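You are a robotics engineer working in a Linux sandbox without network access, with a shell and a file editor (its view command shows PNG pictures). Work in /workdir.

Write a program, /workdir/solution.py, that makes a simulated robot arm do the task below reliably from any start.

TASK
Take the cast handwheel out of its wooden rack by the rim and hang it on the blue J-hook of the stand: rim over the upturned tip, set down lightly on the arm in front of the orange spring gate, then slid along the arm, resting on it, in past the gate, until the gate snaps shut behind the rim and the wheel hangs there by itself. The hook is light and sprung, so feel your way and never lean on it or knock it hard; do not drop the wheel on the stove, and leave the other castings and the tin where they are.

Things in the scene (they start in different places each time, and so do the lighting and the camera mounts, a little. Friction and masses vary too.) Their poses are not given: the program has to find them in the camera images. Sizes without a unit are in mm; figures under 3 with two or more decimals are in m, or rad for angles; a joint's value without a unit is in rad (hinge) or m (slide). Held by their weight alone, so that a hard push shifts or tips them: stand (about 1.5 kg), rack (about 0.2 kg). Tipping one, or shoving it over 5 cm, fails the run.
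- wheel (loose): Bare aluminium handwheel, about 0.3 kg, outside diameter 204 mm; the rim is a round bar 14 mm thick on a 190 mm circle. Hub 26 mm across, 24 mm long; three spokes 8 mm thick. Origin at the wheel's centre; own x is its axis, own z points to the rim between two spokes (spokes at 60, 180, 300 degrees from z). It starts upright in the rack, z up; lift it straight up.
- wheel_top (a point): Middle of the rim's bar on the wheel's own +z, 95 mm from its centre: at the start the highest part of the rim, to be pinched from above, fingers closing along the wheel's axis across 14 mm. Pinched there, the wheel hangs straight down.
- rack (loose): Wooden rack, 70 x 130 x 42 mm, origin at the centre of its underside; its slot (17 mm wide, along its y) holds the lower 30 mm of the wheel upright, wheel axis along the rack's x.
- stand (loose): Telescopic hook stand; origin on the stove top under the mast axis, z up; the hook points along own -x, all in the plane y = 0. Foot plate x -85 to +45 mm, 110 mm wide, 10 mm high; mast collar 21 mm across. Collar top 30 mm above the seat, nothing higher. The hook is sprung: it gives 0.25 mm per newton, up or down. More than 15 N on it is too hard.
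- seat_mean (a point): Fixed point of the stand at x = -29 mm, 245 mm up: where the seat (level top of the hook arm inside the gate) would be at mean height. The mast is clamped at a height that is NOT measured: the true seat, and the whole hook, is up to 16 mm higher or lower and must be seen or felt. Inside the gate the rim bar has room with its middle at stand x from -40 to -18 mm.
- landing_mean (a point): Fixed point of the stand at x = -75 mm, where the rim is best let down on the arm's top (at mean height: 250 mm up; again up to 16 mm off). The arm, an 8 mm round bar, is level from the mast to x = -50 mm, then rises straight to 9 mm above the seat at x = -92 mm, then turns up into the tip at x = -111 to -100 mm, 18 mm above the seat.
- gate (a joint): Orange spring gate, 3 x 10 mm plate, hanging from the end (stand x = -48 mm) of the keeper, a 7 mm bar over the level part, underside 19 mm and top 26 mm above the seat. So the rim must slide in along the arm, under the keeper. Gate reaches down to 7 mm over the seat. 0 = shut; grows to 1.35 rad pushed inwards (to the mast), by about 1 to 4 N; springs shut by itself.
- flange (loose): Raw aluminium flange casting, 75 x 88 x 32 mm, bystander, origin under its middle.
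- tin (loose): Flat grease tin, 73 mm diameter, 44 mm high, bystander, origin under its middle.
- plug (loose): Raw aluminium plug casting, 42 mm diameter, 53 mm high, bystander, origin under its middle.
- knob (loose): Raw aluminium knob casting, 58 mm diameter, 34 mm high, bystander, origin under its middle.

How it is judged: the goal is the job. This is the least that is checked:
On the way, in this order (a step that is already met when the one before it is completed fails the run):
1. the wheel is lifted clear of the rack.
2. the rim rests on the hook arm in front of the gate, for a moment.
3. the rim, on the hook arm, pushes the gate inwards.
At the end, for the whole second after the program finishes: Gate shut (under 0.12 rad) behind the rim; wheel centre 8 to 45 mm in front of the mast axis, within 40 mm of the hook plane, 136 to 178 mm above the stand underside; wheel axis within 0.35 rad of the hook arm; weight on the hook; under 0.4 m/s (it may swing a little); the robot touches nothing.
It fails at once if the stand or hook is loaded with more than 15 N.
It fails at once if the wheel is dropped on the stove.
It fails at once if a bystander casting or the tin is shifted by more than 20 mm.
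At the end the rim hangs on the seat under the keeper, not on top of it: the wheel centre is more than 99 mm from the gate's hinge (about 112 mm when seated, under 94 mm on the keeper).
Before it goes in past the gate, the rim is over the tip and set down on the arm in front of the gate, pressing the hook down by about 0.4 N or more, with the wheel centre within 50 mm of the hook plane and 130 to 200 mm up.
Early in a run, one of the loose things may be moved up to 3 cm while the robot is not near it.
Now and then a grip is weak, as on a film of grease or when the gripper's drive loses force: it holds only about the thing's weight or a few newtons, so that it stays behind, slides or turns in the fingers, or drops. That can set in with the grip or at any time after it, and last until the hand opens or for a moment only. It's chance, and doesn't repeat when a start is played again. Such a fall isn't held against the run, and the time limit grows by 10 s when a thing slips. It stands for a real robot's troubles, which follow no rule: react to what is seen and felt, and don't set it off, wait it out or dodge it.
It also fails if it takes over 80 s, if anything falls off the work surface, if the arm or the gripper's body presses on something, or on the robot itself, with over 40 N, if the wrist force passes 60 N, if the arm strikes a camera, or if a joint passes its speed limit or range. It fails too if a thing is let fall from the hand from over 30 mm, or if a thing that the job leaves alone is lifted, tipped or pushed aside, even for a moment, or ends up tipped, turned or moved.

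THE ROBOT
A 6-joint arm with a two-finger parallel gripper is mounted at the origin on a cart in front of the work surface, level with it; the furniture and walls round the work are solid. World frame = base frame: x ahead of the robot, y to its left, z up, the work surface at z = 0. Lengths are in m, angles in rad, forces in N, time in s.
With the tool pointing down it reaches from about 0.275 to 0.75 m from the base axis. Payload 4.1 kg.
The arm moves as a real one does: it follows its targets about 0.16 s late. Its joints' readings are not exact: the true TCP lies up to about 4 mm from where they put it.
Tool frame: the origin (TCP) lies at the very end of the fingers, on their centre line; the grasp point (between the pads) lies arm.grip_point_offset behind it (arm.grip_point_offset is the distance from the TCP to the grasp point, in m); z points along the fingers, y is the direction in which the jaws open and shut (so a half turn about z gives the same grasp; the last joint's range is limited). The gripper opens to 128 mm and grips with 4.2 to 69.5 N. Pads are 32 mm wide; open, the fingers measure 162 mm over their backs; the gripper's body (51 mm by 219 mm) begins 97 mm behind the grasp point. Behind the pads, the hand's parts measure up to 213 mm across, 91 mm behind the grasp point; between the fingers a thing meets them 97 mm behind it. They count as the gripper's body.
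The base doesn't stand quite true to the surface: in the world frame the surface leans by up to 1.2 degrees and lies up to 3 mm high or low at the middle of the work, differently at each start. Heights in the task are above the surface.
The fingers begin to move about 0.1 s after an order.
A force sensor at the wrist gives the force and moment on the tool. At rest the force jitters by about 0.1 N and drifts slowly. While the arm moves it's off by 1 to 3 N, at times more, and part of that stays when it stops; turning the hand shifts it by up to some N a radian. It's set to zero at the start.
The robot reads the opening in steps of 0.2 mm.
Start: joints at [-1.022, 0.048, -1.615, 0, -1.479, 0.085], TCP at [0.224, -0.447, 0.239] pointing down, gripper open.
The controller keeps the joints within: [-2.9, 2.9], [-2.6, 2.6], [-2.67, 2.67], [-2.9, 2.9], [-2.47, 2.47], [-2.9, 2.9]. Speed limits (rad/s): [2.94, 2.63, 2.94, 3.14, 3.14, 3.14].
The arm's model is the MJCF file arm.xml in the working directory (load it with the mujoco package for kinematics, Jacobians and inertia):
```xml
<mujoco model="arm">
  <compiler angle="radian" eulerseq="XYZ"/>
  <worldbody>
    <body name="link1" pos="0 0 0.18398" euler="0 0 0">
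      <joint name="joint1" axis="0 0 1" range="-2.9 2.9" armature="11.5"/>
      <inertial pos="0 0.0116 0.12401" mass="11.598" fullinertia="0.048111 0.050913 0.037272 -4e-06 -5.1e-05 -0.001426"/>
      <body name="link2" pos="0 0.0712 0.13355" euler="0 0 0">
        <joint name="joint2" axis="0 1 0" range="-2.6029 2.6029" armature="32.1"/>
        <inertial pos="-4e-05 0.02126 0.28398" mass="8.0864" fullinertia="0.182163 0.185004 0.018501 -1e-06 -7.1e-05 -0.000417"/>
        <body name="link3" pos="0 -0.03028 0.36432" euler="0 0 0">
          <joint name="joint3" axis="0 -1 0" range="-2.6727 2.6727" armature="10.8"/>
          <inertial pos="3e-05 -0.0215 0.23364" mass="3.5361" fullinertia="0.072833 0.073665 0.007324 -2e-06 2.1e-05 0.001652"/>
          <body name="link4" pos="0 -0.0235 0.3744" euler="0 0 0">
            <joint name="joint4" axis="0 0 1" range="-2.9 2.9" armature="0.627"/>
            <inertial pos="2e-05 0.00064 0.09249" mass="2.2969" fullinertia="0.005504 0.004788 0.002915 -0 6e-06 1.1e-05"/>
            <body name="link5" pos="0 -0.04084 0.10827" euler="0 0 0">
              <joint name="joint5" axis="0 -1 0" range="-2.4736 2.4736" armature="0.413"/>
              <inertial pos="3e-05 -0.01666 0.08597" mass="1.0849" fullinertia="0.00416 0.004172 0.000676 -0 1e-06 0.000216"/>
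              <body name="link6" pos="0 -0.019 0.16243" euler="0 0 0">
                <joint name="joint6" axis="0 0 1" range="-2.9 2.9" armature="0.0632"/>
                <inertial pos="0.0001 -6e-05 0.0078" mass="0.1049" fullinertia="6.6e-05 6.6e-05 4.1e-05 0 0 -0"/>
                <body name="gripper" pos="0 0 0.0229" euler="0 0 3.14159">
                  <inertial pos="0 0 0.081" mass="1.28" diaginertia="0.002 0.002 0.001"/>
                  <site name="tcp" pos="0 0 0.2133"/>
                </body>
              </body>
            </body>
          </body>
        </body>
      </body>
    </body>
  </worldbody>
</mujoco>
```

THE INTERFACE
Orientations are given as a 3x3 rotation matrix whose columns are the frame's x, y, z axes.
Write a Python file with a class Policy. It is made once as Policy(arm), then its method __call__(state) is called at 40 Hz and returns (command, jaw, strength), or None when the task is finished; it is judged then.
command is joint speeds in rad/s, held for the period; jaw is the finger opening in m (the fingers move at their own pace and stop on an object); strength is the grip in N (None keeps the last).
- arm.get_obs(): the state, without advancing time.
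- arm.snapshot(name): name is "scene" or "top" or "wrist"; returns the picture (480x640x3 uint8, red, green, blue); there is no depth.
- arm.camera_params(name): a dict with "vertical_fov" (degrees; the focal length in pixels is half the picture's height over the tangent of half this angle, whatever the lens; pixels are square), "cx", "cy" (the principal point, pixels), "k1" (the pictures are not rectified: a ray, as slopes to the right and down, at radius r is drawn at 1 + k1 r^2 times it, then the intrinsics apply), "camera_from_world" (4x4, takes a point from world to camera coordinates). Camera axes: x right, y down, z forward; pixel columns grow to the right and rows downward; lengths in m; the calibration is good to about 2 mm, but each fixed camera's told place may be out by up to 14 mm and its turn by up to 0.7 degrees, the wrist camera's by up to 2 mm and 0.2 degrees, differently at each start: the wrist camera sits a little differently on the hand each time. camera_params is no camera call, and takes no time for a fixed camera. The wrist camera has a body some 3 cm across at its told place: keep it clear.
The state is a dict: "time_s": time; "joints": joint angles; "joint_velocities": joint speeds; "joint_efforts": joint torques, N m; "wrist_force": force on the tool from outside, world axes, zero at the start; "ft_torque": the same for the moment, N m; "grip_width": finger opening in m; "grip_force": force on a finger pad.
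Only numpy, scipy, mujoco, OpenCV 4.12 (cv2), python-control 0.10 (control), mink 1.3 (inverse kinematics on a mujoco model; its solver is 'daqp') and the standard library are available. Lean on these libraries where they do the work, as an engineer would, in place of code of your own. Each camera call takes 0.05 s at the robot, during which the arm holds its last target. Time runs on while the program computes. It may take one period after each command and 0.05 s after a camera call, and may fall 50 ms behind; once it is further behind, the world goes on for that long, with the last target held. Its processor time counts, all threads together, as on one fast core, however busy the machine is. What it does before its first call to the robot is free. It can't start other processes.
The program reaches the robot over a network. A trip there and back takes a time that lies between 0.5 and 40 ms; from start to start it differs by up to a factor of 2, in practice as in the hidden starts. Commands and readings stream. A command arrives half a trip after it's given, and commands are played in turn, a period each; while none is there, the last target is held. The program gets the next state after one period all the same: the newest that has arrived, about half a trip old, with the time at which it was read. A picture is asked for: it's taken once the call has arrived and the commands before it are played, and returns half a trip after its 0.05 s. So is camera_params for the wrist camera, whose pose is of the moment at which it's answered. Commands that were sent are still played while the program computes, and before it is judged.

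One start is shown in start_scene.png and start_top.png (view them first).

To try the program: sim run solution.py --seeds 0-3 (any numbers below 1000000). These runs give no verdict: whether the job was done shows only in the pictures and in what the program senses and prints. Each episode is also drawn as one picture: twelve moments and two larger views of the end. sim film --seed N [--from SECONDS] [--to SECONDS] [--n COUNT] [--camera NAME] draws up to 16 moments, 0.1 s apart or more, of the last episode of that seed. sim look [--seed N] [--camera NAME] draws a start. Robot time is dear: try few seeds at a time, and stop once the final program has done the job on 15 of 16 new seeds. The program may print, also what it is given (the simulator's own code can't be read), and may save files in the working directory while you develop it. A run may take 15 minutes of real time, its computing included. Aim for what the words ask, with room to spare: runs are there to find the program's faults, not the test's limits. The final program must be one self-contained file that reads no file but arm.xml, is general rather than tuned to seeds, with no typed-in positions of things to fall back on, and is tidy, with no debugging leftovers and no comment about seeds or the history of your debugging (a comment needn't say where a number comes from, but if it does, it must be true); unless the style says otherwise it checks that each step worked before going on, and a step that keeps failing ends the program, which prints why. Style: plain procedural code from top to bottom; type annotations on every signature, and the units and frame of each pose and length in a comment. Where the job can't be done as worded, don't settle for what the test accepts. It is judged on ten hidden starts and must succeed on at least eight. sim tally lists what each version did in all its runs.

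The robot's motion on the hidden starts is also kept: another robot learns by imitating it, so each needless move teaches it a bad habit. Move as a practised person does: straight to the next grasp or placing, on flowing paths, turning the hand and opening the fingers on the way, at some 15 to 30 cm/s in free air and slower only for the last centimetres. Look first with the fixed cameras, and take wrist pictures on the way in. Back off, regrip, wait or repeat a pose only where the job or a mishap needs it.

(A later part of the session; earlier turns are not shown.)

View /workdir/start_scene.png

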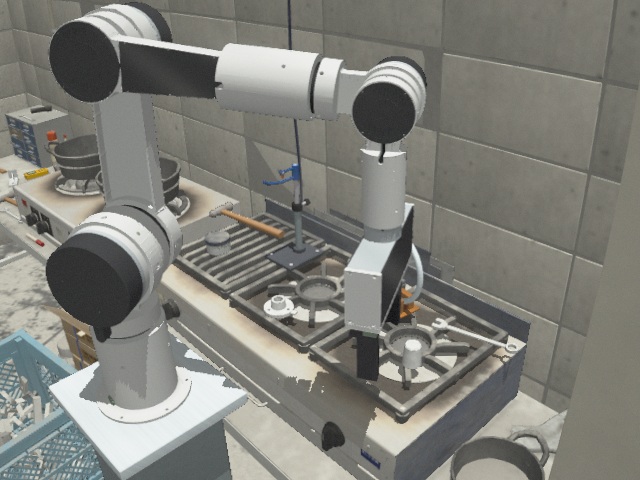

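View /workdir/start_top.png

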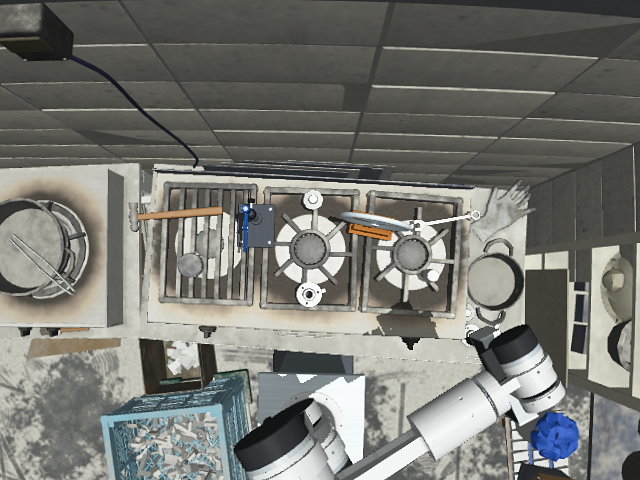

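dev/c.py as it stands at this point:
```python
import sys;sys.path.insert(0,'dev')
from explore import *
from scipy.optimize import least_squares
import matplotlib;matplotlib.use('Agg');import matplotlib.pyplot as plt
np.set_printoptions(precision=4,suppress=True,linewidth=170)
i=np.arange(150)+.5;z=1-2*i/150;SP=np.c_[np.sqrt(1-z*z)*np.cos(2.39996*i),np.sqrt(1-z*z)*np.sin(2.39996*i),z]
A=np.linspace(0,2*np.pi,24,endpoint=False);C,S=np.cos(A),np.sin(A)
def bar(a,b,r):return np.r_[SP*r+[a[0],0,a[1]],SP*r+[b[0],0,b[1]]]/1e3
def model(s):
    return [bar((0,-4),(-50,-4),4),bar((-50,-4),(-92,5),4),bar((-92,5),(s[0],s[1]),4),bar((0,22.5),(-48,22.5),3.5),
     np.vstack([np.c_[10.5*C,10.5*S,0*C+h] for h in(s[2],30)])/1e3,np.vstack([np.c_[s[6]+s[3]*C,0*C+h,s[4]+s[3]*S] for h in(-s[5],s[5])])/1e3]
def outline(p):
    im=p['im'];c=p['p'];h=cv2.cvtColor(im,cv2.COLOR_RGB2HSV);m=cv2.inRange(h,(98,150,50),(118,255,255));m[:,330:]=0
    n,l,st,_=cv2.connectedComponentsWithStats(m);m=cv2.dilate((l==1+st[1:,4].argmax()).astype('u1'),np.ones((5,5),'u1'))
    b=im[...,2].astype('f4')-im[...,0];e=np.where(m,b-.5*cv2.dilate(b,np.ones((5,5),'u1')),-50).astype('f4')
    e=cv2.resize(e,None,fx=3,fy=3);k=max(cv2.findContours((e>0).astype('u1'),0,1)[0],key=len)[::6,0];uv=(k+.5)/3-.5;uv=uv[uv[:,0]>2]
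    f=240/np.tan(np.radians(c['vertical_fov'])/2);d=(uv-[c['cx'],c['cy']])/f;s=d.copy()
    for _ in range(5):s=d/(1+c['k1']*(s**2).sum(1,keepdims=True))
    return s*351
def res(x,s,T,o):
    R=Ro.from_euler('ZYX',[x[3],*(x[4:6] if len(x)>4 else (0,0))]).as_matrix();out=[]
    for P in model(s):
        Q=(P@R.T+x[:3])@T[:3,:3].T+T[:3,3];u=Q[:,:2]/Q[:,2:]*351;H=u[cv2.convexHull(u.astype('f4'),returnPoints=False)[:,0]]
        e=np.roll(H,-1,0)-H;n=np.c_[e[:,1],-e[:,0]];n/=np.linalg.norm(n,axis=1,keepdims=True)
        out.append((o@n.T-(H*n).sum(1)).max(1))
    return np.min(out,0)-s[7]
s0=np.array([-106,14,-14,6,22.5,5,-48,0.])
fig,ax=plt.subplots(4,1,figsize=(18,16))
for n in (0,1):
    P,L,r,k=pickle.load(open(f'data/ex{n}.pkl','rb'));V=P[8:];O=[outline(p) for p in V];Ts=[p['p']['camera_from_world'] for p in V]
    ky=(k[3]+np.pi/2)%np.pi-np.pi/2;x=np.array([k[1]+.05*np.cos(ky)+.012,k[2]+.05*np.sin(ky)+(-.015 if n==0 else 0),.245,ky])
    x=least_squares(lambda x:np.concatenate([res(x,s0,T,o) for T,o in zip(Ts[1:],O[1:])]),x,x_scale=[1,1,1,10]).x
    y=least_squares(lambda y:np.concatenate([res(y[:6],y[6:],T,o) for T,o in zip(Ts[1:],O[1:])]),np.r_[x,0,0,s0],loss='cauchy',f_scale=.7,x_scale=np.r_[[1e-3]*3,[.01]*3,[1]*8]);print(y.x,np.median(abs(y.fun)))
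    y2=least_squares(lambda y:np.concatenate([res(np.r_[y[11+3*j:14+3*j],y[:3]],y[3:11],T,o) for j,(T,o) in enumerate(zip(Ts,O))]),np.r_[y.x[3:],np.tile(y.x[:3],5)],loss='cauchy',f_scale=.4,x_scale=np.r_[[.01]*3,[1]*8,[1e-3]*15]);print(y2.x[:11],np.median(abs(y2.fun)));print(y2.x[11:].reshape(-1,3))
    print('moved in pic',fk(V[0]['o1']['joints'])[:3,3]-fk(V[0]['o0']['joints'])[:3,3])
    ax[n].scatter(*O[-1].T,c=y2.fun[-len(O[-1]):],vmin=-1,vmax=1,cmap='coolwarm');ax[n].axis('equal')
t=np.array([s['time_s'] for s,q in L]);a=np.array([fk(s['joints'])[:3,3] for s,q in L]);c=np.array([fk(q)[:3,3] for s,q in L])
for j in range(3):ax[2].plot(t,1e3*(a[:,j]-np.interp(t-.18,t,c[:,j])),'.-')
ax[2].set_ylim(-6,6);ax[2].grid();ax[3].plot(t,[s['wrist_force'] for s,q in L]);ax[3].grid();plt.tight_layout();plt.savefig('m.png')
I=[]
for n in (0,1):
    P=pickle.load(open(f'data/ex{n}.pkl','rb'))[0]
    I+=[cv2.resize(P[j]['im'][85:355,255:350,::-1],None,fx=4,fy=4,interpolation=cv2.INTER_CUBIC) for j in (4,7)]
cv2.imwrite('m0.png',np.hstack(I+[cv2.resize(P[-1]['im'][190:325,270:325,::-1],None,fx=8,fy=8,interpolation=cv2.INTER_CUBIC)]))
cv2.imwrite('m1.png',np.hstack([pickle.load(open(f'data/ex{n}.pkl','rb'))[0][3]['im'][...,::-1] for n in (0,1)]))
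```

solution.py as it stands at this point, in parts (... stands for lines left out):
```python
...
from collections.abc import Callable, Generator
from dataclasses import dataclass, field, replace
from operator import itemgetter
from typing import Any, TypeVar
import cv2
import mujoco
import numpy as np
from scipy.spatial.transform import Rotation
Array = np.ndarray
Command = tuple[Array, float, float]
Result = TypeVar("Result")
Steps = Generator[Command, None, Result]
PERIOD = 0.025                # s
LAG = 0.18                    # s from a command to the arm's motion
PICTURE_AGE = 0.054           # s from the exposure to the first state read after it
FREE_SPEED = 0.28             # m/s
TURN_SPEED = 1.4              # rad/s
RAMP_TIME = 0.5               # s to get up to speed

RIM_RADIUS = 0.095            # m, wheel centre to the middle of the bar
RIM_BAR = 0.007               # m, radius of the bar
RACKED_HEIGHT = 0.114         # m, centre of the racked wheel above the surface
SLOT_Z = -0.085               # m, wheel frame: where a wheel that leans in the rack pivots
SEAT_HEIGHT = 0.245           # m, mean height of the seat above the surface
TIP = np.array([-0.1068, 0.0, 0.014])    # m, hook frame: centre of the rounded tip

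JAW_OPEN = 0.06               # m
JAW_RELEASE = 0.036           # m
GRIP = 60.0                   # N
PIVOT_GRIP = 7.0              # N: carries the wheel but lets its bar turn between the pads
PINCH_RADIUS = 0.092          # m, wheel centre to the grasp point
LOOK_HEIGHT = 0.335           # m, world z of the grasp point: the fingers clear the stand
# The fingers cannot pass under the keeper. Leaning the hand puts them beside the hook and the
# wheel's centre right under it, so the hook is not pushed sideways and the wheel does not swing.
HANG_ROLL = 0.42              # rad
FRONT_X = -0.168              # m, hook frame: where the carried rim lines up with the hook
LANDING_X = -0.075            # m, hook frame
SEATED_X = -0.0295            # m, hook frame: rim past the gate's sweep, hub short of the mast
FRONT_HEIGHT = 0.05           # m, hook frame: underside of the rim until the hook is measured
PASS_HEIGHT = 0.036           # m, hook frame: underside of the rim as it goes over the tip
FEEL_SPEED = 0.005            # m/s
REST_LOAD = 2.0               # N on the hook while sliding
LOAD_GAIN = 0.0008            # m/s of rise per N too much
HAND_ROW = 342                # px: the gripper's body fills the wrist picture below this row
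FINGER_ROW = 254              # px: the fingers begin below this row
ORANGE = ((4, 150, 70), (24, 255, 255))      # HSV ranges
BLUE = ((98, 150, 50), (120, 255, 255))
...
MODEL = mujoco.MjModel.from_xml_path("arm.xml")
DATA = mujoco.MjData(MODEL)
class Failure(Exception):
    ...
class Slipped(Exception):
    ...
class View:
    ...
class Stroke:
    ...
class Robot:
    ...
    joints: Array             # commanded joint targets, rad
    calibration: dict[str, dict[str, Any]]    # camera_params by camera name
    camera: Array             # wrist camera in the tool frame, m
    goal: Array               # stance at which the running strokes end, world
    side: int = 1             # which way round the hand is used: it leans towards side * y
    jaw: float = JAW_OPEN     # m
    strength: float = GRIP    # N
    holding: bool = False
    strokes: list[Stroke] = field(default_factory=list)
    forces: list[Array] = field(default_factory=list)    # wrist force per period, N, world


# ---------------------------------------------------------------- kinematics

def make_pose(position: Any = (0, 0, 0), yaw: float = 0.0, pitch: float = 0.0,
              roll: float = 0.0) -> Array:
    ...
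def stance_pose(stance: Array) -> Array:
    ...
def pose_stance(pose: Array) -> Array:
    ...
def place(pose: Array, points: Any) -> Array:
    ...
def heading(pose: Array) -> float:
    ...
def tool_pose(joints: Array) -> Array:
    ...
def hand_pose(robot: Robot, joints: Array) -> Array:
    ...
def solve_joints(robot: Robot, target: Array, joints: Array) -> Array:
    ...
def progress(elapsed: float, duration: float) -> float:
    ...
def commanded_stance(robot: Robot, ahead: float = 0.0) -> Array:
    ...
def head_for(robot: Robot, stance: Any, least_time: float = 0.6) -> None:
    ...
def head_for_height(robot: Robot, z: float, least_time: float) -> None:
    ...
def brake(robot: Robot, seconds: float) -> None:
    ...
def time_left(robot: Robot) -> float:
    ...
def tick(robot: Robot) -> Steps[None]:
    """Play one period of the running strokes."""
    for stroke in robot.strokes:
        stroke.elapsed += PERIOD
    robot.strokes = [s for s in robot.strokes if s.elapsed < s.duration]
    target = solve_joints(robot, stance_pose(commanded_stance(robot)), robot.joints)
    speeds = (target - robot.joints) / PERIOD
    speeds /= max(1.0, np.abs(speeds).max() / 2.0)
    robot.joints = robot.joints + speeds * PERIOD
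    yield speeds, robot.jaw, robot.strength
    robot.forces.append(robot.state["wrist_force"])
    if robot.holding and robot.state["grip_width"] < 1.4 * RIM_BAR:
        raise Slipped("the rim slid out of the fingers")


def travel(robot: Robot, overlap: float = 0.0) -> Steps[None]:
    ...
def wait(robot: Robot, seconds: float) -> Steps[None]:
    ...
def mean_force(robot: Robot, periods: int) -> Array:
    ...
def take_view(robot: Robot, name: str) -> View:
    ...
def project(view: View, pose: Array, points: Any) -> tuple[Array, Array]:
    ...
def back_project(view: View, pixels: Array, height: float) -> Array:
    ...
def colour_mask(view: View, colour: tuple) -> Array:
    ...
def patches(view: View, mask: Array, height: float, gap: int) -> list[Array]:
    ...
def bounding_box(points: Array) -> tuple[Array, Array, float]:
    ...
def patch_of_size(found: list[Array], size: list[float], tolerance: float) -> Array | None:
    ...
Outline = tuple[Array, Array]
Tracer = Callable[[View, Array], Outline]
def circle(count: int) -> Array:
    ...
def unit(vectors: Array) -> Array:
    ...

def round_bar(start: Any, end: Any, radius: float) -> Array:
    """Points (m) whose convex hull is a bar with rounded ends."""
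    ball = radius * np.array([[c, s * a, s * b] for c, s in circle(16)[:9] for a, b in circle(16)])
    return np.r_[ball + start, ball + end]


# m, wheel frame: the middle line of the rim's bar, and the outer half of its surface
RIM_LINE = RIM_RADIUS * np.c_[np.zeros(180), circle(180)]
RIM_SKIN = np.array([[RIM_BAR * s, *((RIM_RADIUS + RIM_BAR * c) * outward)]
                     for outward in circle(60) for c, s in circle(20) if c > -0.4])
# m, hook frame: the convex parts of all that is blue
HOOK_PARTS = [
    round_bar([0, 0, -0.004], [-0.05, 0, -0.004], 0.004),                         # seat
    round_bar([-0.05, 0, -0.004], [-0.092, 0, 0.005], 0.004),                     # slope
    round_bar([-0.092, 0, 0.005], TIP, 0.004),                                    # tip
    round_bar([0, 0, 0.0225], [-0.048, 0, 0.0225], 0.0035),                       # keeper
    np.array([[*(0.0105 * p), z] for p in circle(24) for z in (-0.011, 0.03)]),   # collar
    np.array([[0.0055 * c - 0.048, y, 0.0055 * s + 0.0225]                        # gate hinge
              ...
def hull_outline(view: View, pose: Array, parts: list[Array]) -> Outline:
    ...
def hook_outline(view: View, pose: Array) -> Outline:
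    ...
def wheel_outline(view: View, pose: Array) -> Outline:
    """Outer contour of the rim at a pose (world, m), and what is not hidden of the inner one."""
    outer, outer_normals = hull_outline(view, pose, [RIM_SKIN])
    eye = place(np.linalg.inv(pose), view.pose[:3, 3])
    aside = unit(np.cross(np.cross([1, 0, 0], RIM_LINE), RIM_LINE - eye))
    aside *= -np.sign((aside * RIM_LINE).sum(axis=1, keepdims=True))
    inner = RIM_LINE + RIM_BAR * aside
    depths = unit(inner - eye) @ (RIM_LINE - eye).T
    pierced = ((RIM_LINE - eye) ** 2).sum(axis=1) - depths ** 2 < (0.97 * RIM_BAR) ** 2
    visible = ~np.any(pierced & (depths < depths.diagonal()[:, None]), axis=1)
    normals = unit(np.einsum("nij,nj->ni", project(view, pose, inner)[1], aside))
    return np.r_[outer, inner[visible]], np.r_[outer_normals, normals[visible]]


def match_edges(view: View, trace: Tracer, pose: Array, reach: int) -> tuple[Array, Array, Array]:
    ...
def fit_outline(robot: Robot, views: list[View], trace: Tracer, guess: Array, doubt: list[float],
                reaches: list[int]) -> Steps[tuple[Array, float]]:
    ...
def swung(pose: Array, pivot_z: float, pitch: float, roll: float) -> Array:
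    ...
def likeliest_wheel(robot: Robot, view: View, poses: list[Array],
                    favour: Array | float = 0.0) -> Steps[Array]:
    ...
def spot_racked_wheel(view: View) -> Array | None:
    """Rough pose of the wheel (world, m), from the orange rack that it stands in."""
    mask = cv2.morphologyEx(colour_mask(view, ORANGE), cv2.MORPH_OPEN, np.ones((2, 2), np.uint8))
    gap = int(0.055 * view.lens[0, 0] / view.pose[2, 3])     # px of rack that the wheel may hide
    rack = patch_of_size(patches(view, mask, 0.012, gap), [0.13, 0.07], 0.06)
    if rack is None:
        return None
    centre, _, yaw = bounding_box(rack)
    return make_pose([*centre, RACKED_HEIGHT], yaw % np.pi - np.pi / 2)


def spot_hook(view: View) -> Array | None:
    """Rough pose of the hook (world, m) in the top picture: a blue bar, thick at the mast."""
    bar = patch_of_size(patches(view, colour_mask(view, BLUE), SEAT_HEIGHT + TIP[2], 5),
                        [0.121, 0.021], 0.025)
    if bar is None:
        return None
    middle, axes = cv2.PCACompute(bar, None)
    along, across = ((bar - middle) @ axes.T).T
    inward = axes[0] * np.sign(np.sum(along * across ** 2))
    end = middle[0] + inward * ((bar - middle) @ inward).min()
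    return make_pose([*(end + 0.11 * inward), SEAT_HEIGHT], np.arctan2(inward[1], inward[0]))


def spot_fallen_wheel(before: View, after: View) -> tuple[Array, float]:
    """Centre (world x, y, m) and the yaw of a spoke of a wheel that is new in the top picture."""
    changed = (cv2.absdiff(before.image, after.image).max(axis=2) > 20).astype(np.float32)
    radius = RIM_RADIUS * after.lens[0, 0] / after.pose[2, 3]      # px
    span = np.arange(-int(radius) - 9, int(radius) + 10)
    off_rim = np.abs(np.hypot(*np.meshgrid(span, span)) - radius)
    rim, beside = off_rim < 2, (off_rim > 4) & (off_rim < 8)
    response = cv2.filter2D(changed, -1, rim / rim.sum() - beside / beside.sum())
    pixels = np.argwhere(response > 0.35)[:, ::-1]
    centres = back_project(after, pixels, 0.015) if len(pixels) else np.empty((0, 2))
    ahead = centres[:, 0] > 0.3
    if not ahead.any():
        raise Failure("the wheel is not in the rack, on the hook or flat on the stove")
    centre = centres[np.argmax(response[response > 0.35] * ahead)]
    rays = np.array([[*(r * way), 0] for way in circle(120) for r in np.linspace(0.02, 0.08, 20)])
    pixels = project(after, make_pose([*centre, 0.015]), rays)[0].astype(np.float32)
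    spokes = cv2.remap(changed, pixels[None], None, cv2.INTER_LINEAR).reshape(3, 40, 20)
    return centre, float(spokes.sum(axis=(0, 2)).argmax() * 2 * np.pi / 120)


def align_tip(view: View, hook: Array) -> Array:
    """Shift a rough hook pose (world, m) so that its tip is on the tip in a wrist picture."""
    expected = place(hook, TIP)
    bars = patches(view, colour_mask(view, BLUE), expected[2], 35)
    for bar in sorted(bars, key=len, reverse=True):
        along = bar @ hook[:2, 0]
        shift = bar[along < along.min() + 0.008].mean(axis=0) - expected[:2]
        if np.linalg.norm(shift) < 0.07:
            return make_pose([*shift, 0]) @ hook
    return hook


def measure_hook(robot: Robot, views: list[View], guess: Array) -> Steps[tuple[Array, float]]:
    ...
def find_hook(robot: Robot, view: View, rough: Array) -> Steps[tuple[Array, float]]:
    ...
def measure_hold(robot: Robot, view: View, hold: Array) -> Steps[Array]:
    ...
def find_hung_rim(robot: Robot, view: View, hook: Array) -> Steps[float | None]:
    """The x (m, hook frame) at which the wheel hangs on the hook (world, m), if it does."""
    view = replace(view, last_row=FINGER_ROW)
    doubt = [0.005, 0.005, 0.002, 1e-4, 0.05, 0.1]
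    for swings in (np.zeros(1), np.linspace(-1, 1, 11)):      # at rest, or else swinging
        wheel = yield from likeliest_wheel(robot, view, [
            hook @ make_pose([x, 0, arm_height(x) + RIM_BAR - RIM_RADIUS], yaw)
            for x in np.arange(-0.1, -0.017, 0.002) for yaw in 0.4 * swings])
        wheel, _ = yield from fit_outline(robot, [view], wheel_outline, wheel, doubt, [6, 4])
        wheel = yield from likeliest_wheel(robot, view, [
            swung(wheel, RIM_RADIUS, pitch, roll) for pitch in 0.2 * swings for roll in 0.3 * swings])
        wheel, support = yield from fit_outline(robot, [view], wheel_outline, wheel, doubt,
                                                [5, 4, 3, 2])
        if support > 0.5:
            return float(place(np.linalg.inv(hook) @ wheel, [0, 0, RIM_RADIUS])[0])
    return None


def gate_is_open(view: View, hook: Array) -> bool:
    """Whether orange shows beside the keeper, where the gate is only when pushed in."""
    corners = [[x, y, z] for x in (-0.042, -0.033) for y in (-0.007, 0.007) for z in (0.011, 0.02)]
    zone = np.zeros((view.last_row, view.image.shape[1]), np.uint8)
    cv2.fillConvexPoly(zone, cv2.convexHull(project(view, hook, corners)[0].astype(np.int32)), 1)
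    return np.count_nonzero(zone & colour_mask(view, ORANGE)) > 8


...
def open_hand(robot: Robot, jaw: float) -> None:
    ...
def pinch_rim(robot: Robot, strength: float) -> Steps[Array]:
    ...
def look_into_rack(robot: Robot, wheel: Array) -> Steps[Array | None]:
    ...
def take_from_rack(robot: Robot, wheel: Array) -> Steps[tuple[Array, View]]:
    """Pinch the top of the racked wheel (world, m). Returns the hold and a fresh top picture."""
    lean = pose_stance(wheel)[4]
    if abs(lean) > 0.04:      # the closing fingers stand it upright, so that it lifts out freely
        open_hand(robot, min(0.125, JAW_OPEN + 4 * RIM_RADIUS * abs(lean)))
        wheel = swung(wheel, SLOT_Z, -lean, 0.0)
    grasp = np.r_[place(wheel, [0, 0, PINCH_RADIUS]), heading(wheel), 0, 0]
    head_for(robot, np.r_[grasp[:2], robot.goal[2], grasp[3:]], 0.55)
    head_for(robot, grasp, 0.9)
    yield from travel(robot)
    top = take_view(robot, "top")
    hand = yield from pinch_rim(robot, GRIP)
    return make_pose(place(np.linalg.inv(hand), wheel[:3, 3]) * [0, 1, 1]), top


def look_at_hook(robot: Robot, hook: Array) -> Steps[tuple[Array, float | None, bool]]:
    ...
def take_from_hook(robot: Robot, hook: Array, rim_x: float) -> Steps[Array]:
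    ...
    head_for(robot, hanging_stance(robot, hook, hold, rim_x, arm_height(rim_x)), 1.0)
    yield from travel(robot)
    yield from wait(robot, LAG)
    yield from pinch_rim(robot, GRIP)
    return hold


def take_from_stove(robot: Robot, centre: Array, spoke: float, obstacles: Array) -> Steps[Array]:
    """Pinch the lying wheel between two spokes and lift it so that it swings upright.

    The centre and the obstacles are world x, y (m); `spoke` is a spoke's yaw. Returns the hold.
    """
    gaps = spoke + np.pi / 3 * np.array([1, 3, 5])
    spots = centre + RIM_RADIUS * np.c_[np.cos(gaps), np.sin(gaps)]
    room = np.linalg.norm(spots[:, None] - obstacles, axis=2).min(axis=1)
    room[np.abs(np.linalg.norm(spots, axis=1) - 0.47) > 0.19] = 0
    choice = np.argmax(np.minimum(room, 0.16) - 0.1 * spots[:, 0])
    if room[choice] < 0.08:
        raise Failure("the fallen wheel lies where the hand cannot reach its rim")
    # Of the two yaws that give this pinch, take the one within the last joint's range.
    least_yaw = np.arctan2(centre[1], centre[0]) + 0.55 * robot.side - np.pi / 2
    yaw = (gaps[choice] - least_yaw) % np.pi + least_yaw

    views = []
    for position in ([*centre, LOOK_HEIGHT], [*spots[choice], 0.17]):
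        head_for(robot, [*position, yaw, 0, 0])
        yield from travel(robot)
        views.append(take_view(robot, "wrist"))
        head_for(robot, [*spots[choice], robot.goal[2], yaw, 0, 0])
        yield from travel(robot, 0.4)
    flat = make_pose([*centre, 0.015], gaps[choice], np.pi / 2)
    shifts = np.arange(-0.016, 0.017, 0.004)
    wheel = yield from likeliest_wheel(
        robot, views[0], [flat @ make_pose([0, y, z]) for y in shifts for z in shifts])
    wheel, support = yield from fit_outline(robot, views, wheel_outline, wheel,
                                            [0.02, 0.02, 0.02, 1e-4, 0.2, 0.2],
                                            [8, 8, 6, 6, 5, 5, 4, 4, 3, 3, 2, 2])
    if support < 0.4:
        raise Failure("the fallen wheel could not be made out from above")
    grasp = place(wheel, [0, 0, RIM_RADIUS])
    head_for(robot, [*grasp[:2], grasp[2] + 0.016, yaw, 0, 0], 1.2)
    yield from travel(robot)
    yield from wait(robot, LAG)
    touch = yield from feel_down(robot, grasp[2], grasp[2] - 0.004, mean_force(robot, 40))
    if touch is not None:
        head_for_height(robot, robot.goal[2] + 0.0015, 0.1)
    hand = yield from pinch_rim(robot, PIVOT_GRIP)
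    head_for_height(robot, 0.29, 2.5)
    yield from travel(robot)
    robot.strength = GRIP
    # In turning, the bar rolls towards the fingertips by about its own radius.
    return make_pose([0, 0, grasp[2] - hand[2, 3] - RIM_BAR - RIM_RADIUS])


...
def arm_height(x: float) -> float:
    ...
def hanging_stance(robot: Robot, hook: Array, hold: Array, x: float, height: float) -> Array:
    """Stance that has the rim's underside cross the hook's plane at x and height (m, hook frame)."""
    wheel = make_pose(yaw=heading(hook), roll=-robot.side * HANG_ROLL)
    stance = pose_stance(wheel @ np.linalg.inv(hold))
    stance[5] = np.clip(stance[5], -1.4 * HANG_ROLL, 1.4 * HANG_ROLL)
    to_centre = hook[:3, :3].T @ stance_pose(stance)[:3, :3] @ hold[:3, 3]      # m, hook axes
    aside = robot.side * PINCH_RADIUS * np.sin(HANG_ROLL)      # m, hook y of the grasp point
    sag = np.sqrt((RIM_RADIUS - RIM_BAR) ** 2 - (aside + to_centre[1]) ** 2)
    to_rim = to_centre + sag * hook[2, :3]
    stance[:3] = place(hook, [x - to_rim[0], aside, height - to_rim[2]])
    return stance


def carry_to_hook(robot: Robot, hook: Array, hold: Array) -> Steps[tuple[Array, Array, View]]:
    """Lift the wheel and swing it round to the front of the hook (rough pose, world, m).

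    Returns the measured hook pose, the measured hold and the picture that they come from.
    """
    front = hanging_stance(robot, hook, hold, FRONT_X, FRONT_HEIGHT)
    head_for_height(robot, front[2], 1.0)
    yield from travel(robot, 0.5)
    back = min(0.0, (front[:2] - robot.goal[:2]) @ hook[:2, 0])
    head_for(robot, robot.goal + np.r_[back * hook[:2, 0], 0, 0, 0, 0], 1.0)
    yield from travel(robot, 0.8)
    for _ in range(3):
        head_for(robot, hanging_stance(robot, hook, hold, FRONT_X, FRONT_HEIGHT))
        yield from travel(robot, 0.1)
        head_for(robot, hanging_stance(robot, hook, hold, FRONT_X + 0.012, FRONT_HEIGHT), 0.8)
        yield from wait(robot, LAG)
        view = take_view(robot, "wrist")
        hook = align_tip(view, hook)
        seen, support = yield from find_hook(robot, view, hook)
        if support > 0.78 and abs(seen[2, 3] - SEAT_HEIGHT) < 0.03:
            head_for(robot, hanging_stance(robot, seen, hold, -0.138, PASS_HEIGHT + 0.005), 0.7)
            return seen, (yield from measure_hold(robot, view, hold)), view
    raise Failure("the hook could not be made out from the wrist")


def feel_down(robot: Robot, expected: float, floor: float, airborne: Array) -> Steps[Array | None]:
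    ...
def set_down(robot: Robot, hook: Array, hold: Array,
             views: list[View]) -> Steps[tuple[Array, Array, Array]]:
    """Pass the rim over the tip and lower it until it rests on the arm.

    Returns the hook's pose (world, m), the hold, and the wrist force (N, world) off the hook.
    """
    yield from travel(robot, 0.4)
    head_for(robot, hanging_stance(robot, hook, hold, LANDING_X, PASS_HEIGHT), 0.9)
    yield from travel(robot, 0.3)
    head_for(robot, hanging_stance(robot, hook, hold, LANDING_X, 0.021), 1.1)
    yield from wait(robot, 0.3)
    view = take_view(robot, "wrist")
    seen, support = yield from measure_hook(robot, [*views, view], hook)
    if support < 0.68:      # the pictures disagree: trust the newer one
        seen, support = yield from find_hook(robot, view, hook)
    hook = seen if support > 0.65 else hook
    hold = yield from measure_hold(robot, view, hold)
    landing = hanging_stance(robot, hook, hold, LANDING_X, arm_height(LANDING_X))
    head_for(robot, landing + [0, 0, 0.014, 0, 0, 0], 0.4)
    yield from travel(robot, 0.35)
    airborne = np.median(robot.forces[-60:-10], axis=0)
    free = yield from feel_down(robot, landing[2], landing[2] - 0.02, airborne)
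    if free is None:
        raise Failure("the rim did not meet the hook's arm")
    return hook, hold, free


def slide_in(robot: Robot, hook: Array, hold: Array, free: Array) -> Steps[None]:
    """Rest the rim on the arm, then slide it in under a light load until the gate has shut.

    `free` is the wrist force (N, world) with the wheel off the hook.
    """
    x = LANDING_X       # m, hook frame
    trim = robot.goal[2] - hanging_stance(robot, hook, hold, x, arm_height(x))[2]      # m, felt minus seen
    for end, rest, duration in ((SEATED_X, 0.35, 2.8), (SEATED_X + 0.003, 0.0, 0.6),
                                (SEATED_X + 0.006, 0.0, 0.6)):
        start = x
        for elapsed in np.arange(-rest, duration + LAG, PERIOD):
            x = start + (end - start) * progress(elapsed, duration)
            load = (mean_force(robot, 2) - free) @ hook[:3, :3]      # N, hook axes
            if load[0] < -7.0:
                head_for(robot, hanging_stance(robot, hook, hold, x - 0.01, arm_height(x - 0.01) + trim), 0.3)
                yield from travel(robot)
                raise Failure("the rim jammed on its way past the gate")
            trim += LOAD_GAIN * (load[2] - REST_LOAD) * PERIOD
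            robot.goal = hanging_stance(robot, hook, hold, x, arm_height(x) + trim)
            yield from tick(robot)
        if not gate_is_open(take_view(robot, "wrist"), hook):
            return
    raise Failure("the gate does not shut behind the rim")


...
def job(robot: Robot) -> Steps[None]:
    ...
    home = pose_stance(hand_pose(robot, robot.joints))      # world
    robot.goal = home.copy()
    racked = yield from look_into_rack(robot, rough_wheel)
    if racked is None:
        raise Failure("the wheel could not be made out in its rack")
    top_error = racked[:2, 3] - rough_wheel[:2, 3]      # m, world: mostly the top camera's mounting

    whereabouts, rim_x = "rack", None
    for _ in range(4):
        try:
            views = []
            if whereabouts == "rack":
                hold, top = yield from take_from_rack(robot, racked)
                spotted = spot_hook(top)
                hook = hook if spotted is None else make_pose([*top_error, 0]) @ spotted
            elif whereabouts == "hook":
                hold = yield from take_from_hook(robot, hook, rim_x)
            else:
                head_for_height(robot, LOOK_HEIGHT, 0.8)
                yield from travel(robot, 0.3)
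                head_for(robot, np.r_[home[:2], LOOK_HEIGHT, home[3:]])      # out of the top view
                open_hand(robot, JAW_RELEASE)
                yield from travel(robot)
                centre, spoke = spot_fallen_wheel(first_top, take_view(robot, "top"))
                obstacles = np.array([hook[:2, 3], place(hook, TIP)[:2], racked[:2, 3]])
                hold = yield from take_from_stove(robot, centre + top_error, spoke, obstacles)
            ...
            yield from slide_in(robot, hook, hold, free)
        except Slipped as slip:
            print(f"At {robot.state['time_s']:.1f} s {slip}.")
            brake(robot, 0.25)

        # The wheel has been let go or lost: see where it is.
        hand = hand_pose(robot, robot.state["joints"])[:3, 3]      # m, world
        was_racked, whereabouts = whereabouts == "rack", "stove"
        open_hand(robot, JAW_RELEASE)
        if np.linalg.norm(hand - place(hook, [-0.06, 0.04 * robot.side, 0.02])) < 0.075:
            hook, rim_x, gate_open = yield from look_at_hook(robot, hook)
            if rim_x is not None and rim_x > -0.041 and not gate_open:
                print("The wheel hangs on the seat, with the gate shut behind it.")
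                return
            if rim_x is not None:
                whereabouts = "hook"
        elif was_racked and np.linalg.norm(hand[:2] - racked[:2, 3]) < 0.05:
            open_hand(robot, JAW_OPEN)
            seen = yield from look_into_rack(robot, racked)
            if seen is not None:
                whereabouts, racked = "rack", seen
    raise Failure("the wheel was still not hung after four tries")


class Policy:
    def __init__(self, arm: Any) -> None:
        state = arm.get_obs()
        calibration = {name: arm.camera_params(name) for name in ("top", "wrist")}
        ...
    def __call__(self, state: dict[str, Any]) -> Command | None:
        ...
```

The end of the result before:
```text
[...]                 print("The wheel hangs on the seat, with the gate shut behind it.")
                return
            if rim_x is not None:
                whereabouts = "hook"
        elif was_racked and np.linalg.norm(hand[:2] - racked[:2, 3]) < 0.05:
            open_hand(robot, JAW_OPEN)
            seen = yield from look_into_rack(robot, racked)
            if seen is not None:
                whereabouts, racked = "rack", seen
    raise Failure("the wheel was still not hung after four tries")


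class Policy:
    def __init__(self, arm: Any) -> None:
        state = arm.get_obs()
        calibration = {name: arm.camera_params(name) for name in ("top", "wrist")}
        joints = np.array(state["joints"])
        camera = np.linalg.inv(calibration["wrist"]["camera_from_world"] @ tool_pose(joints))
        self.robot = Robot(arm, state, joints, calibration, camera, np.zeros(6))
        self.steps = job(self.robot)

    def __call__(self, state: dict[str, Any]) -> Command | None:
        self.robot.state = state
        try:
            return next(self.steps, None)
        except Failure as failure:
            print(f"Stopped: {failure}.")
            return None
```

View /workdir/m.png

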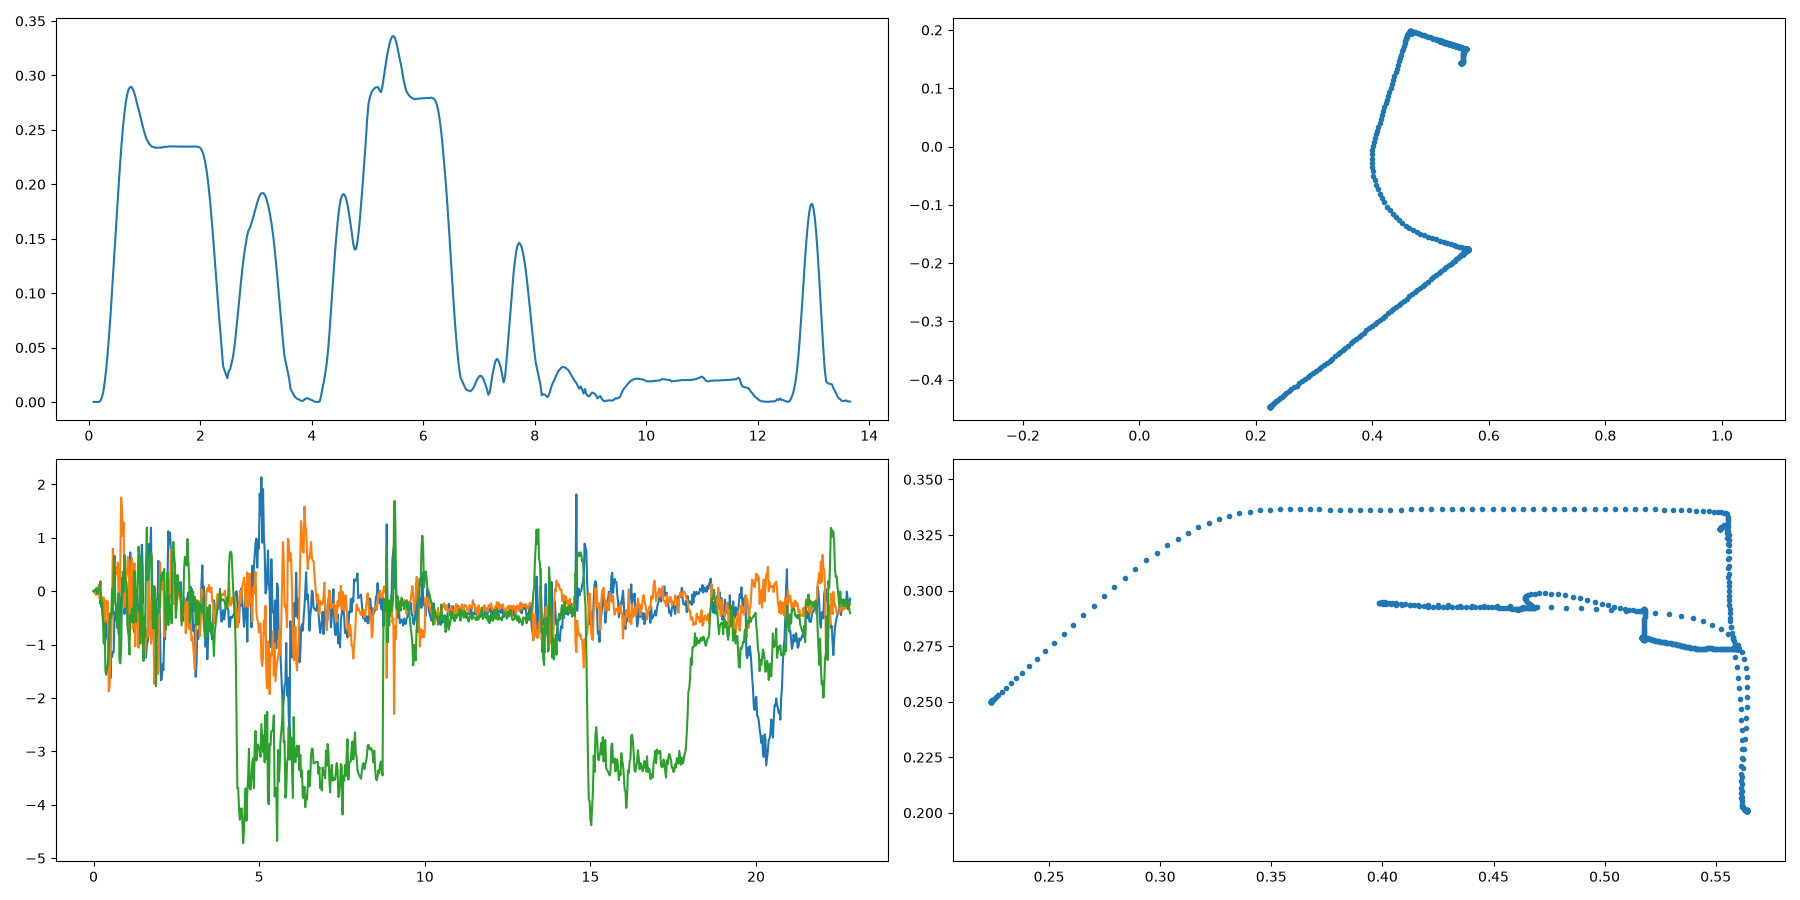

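```bash
cd /workdir; cat dev/ed.py - > dev/edit7.py <<'E'
def between(a,b,new): i=s.index(a);rep(s[i:s.index(b,i)],new)
rep('    holding: bool = False\n','    holding: bool = False\n    last_pressure: float = 0.0    # s: when the pads last pressed on something\n')
rep('''    if robot.holding and robot.state["grip_width"] < 1.4 * RIM_BAR:
''','''    if robot.state["grip_force"] > 0.2:
        robot.last_pressure = robot.state["time_s"]
    slack = robot.state["time_s"] - robot.last_pressure > 0.3
    if robot.holding and (slack or robot.state["grip_width"] < 1.4 * RIM_BAR):
''')
between('    free = yield from feel_down(robot, landing','def slide_in','''    for _ in range(5):
        free = yield from feel_down(robot, landing[2], landing[2] - 0.02, airborne)
        if free is None:
            break
        yield from wait(robot, 0.3)
        if mean_force(robot, 5)[2] - free[2] > 1.0:
            return hook, hold, free
    raise Failure("the rim did not come to rest on the hook's arm")


''')
rep('Rest the rim on the arm, then slide it in under a light load until the gate has shut.','Slide the rim along the arm, resting lightly on it, until the gate has shut behind it.')
between('    x = LANDING_X       # m','            x = start','''    x = LANDING_X      # m, hook frame
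    # m: how much higher the arm is felt to be than it was seen
    trim = robot.goal[2] - hanging_stance(robot, hook, hold, x, arm_height(x))[2]
    for end, duration in ((SEATED_X, 2.8), (SEATED_X + 0.003, 0.6), (SEATED_X + 0.006, 0.6)):
        start = x
        for elapsed in np.arange(0, duration + LAG, PERIOD):
''')
rep('head_for(robot, hanging_stance(robot, hook, hold, x - 0.01, arm_height(x - 0.01) + trim), 0.3)','x -= 0.008\n                head_for(robot, hanging_stance(robot, hook, hold, x, arm_height(x) + trim), 0.3)')
rep('''"""Stance that has the rim's underside cross the hook's plane at x and height (m, hook frame)."""''','''"""Stance (world) with the rim's underside over the arm at x and height (m, hook frame)."""''')
rep('''swung(wheel, RIM_RADIUS, pitch, roll) for pitch in 0.2''','''swung(wheel, RIM_RADIUS, pitch, roll)
            for pitch in 0.2''')
rep('after: View) -> tuple[Array, float]:','after: View) -> tuple[Array, float] | None:')
rep('''        raise Failure("the wheel is not in the rack, on the hook or flat on the stove")
''','''        return None
''')
rep('def take_from_stove','''def look_over_stove(robot: Robot, home: Array, before: View) -> Steps[tuple[Array, float] | None]:
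    """Clear the top camera's view by going above the home stance (world), and spot the wheel."""
    head_for_height(robot, LOOK_HEIGHT, 0.8)
    yield from travel(robot, 0.3)
    head_for(robot, np.r_[home[:2], LOOK_HEIGHT, home[3:]])
    yield from travel(robot)
    return spot_fallen_wheel(before, take_view(robot, "top"))


def take_from_stove''')
between('                head_for_height(robot, LOOK_HEIGHT, 0.8)\n                yield','                obstacles','                centre, spoke = fallen\n')
rep('whereabouts, rim_x = "rack", None','whereabouts, rim_x, fallen = "rack", None, None')
between('        was_racked, whereabouts','    raise Failure("the wheel was still','''        at_hook = np.linalg.norm(hand - place(hook, [-0.06, 0.04 * robot.side, 0.02])) < 0.075
        at_rack = whereabouts == "rack" and np.linalg.norm(hand[:2] - racked[:2, 3]) < 0.05
        places = ["rack", "stove"] if at_rack else ["stove", "rack"]
        for whereabouts in ["hook", *places] if at_hook else places:
            open_hand(robot, JAW_OPEN if whereabouts == "rack" else JAW_RELEASE)
            if whereabouts == "hook":
                hook, rim_x, gate_open = yield from look_at_hook(robot, hook)
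                found = rim_x is not None
                if found and rim_x > -0.041 and not gate_open:
                    print(f"The wheel hangs {-1000 * rim_x:.0f} mm from the mast axis, "
                          "with the gate shut behind it.")
                    return
            elif whereabouts == "rack":
                seen = yield from look_into_rack(robot, racked)
                found = seen is not None
                racked = seen if found else racked
            else:
                fallen = yield from look_over_stove(robot, home, first_top)
                found = fallen is not None
            if found:
                break
        else:
            raise Failure("the wheel is not seen in the rack, on the hook or flat on the stove")
''')
# units on the remaining local poses and lengths
for a,c in [("    grasp = np.r_[place(wheel, [0, 0, PINCH_RADIUS]), heading(wheel), 0, 0]","stance, world"),
 ("    spots = centre + RIM_RADIUS * np.c_[np.cos(gaps), np.sin(gaps)]","m, world x, y"),
 ("    room = np.linalg.norm(spots[:, None] - obstacles, axis=2).min(axis=1)","m"),
 ("    room[np.abs(np.linalg.norm(spots, axis=1) - 0.47) > 0.19] = 0","out of easy reach"),
 ("    flat = make_pose([*centre, 0.015], gaps[choice], np.pi / 2)","m, world"),
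 ("    shifts = np.arange(-0.016, 0.017, 0.004)","m, wheel frame"),
 ("    grasp = place(wheel, [0, 0, RIM_RADIUS])","m, world"),
 ("    front = hanging_stance(robot, hook, hold, FRONT_X, FRONT_HEIGHT)","world"),
 ("    back = min(0.0, (front[:2] - robot.goal[:2]) @ hook[:2, 0])","m along the hook's x"),
 ("    landing = hanging_stance(robot, hook, hold, LANDING_X, arm_height(LANDING_X))","world"),
 ("    expected = place(hook, TIP)","m, world"),
 ("    eye = place(np.linalg.inv(pose), view.pose[:3, 3])","m, wheel frame"),
 ("    end = middle[0] + inward * ((bar - middle) @ inward).min()","m, world x, y")]:
    rep(a+"\n",a+"      # "+c+"\n")
rep("    corners = [[x, y, z]","    # m, hook frame\n    corners = [[x, y, z]")
E
python dev/edit7.py; awk 'length>100{print FNR": "length}' solution.py; python -m pyflakes solution.py 2>&1|head -5; sim run solution.py --seeds 100-103
```

```text
seed 100: ran (17.38 s)
  peaks (forces smoothed over 0.04 s; joint_speed as a share of its limit): {'wrist_N': 4.71, 'joint_speed': 0.33}
  printed:
    The wheel hangs 28 mm from the mast axis, with the gate shut behind it.
seed 101: ran (16.88 s)
  peaks (forces smoothed over 0.04 s; joint_speed as a share of its limit): {'wrist_N': 3.77, 'joint_speed': 0.33}
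  printed:
    The wheel hangs 28 mm from the mast axis, with the gate shut behind it.
seed 102: ran (17.23 s, 0.05 s of it while the program computed)
  peaks (forces smoothed over 0.04 s; joint_speed as a share of its limit): {'wrist_N': 4.43, 'joint_speed': 0.3}
  printed:
    The wheel hangs 29 mm from the mast axis, with the gate shut behind it.
seed 103: ran (17.18 s)
  peaks (forces smoothed over 0.04 s; joint_speed as a share of its limit): {'wrist_N': 4.65, 'joint_speed': 0.35}
  printed:
    The wheel hangs 29 mm from the mast axis, with the gate shut behind it.
seed 100 drawn, picture: /workdir/pics/film_21_100.png
seed 101 drawn, picture: /workdir/pics/film_21_101.png
seed 102 drawn, picture: /workdir/pics/film_21_102.png
seed 103 drawn, picture: /workdir/pics/film_21_103.png
4 run
```

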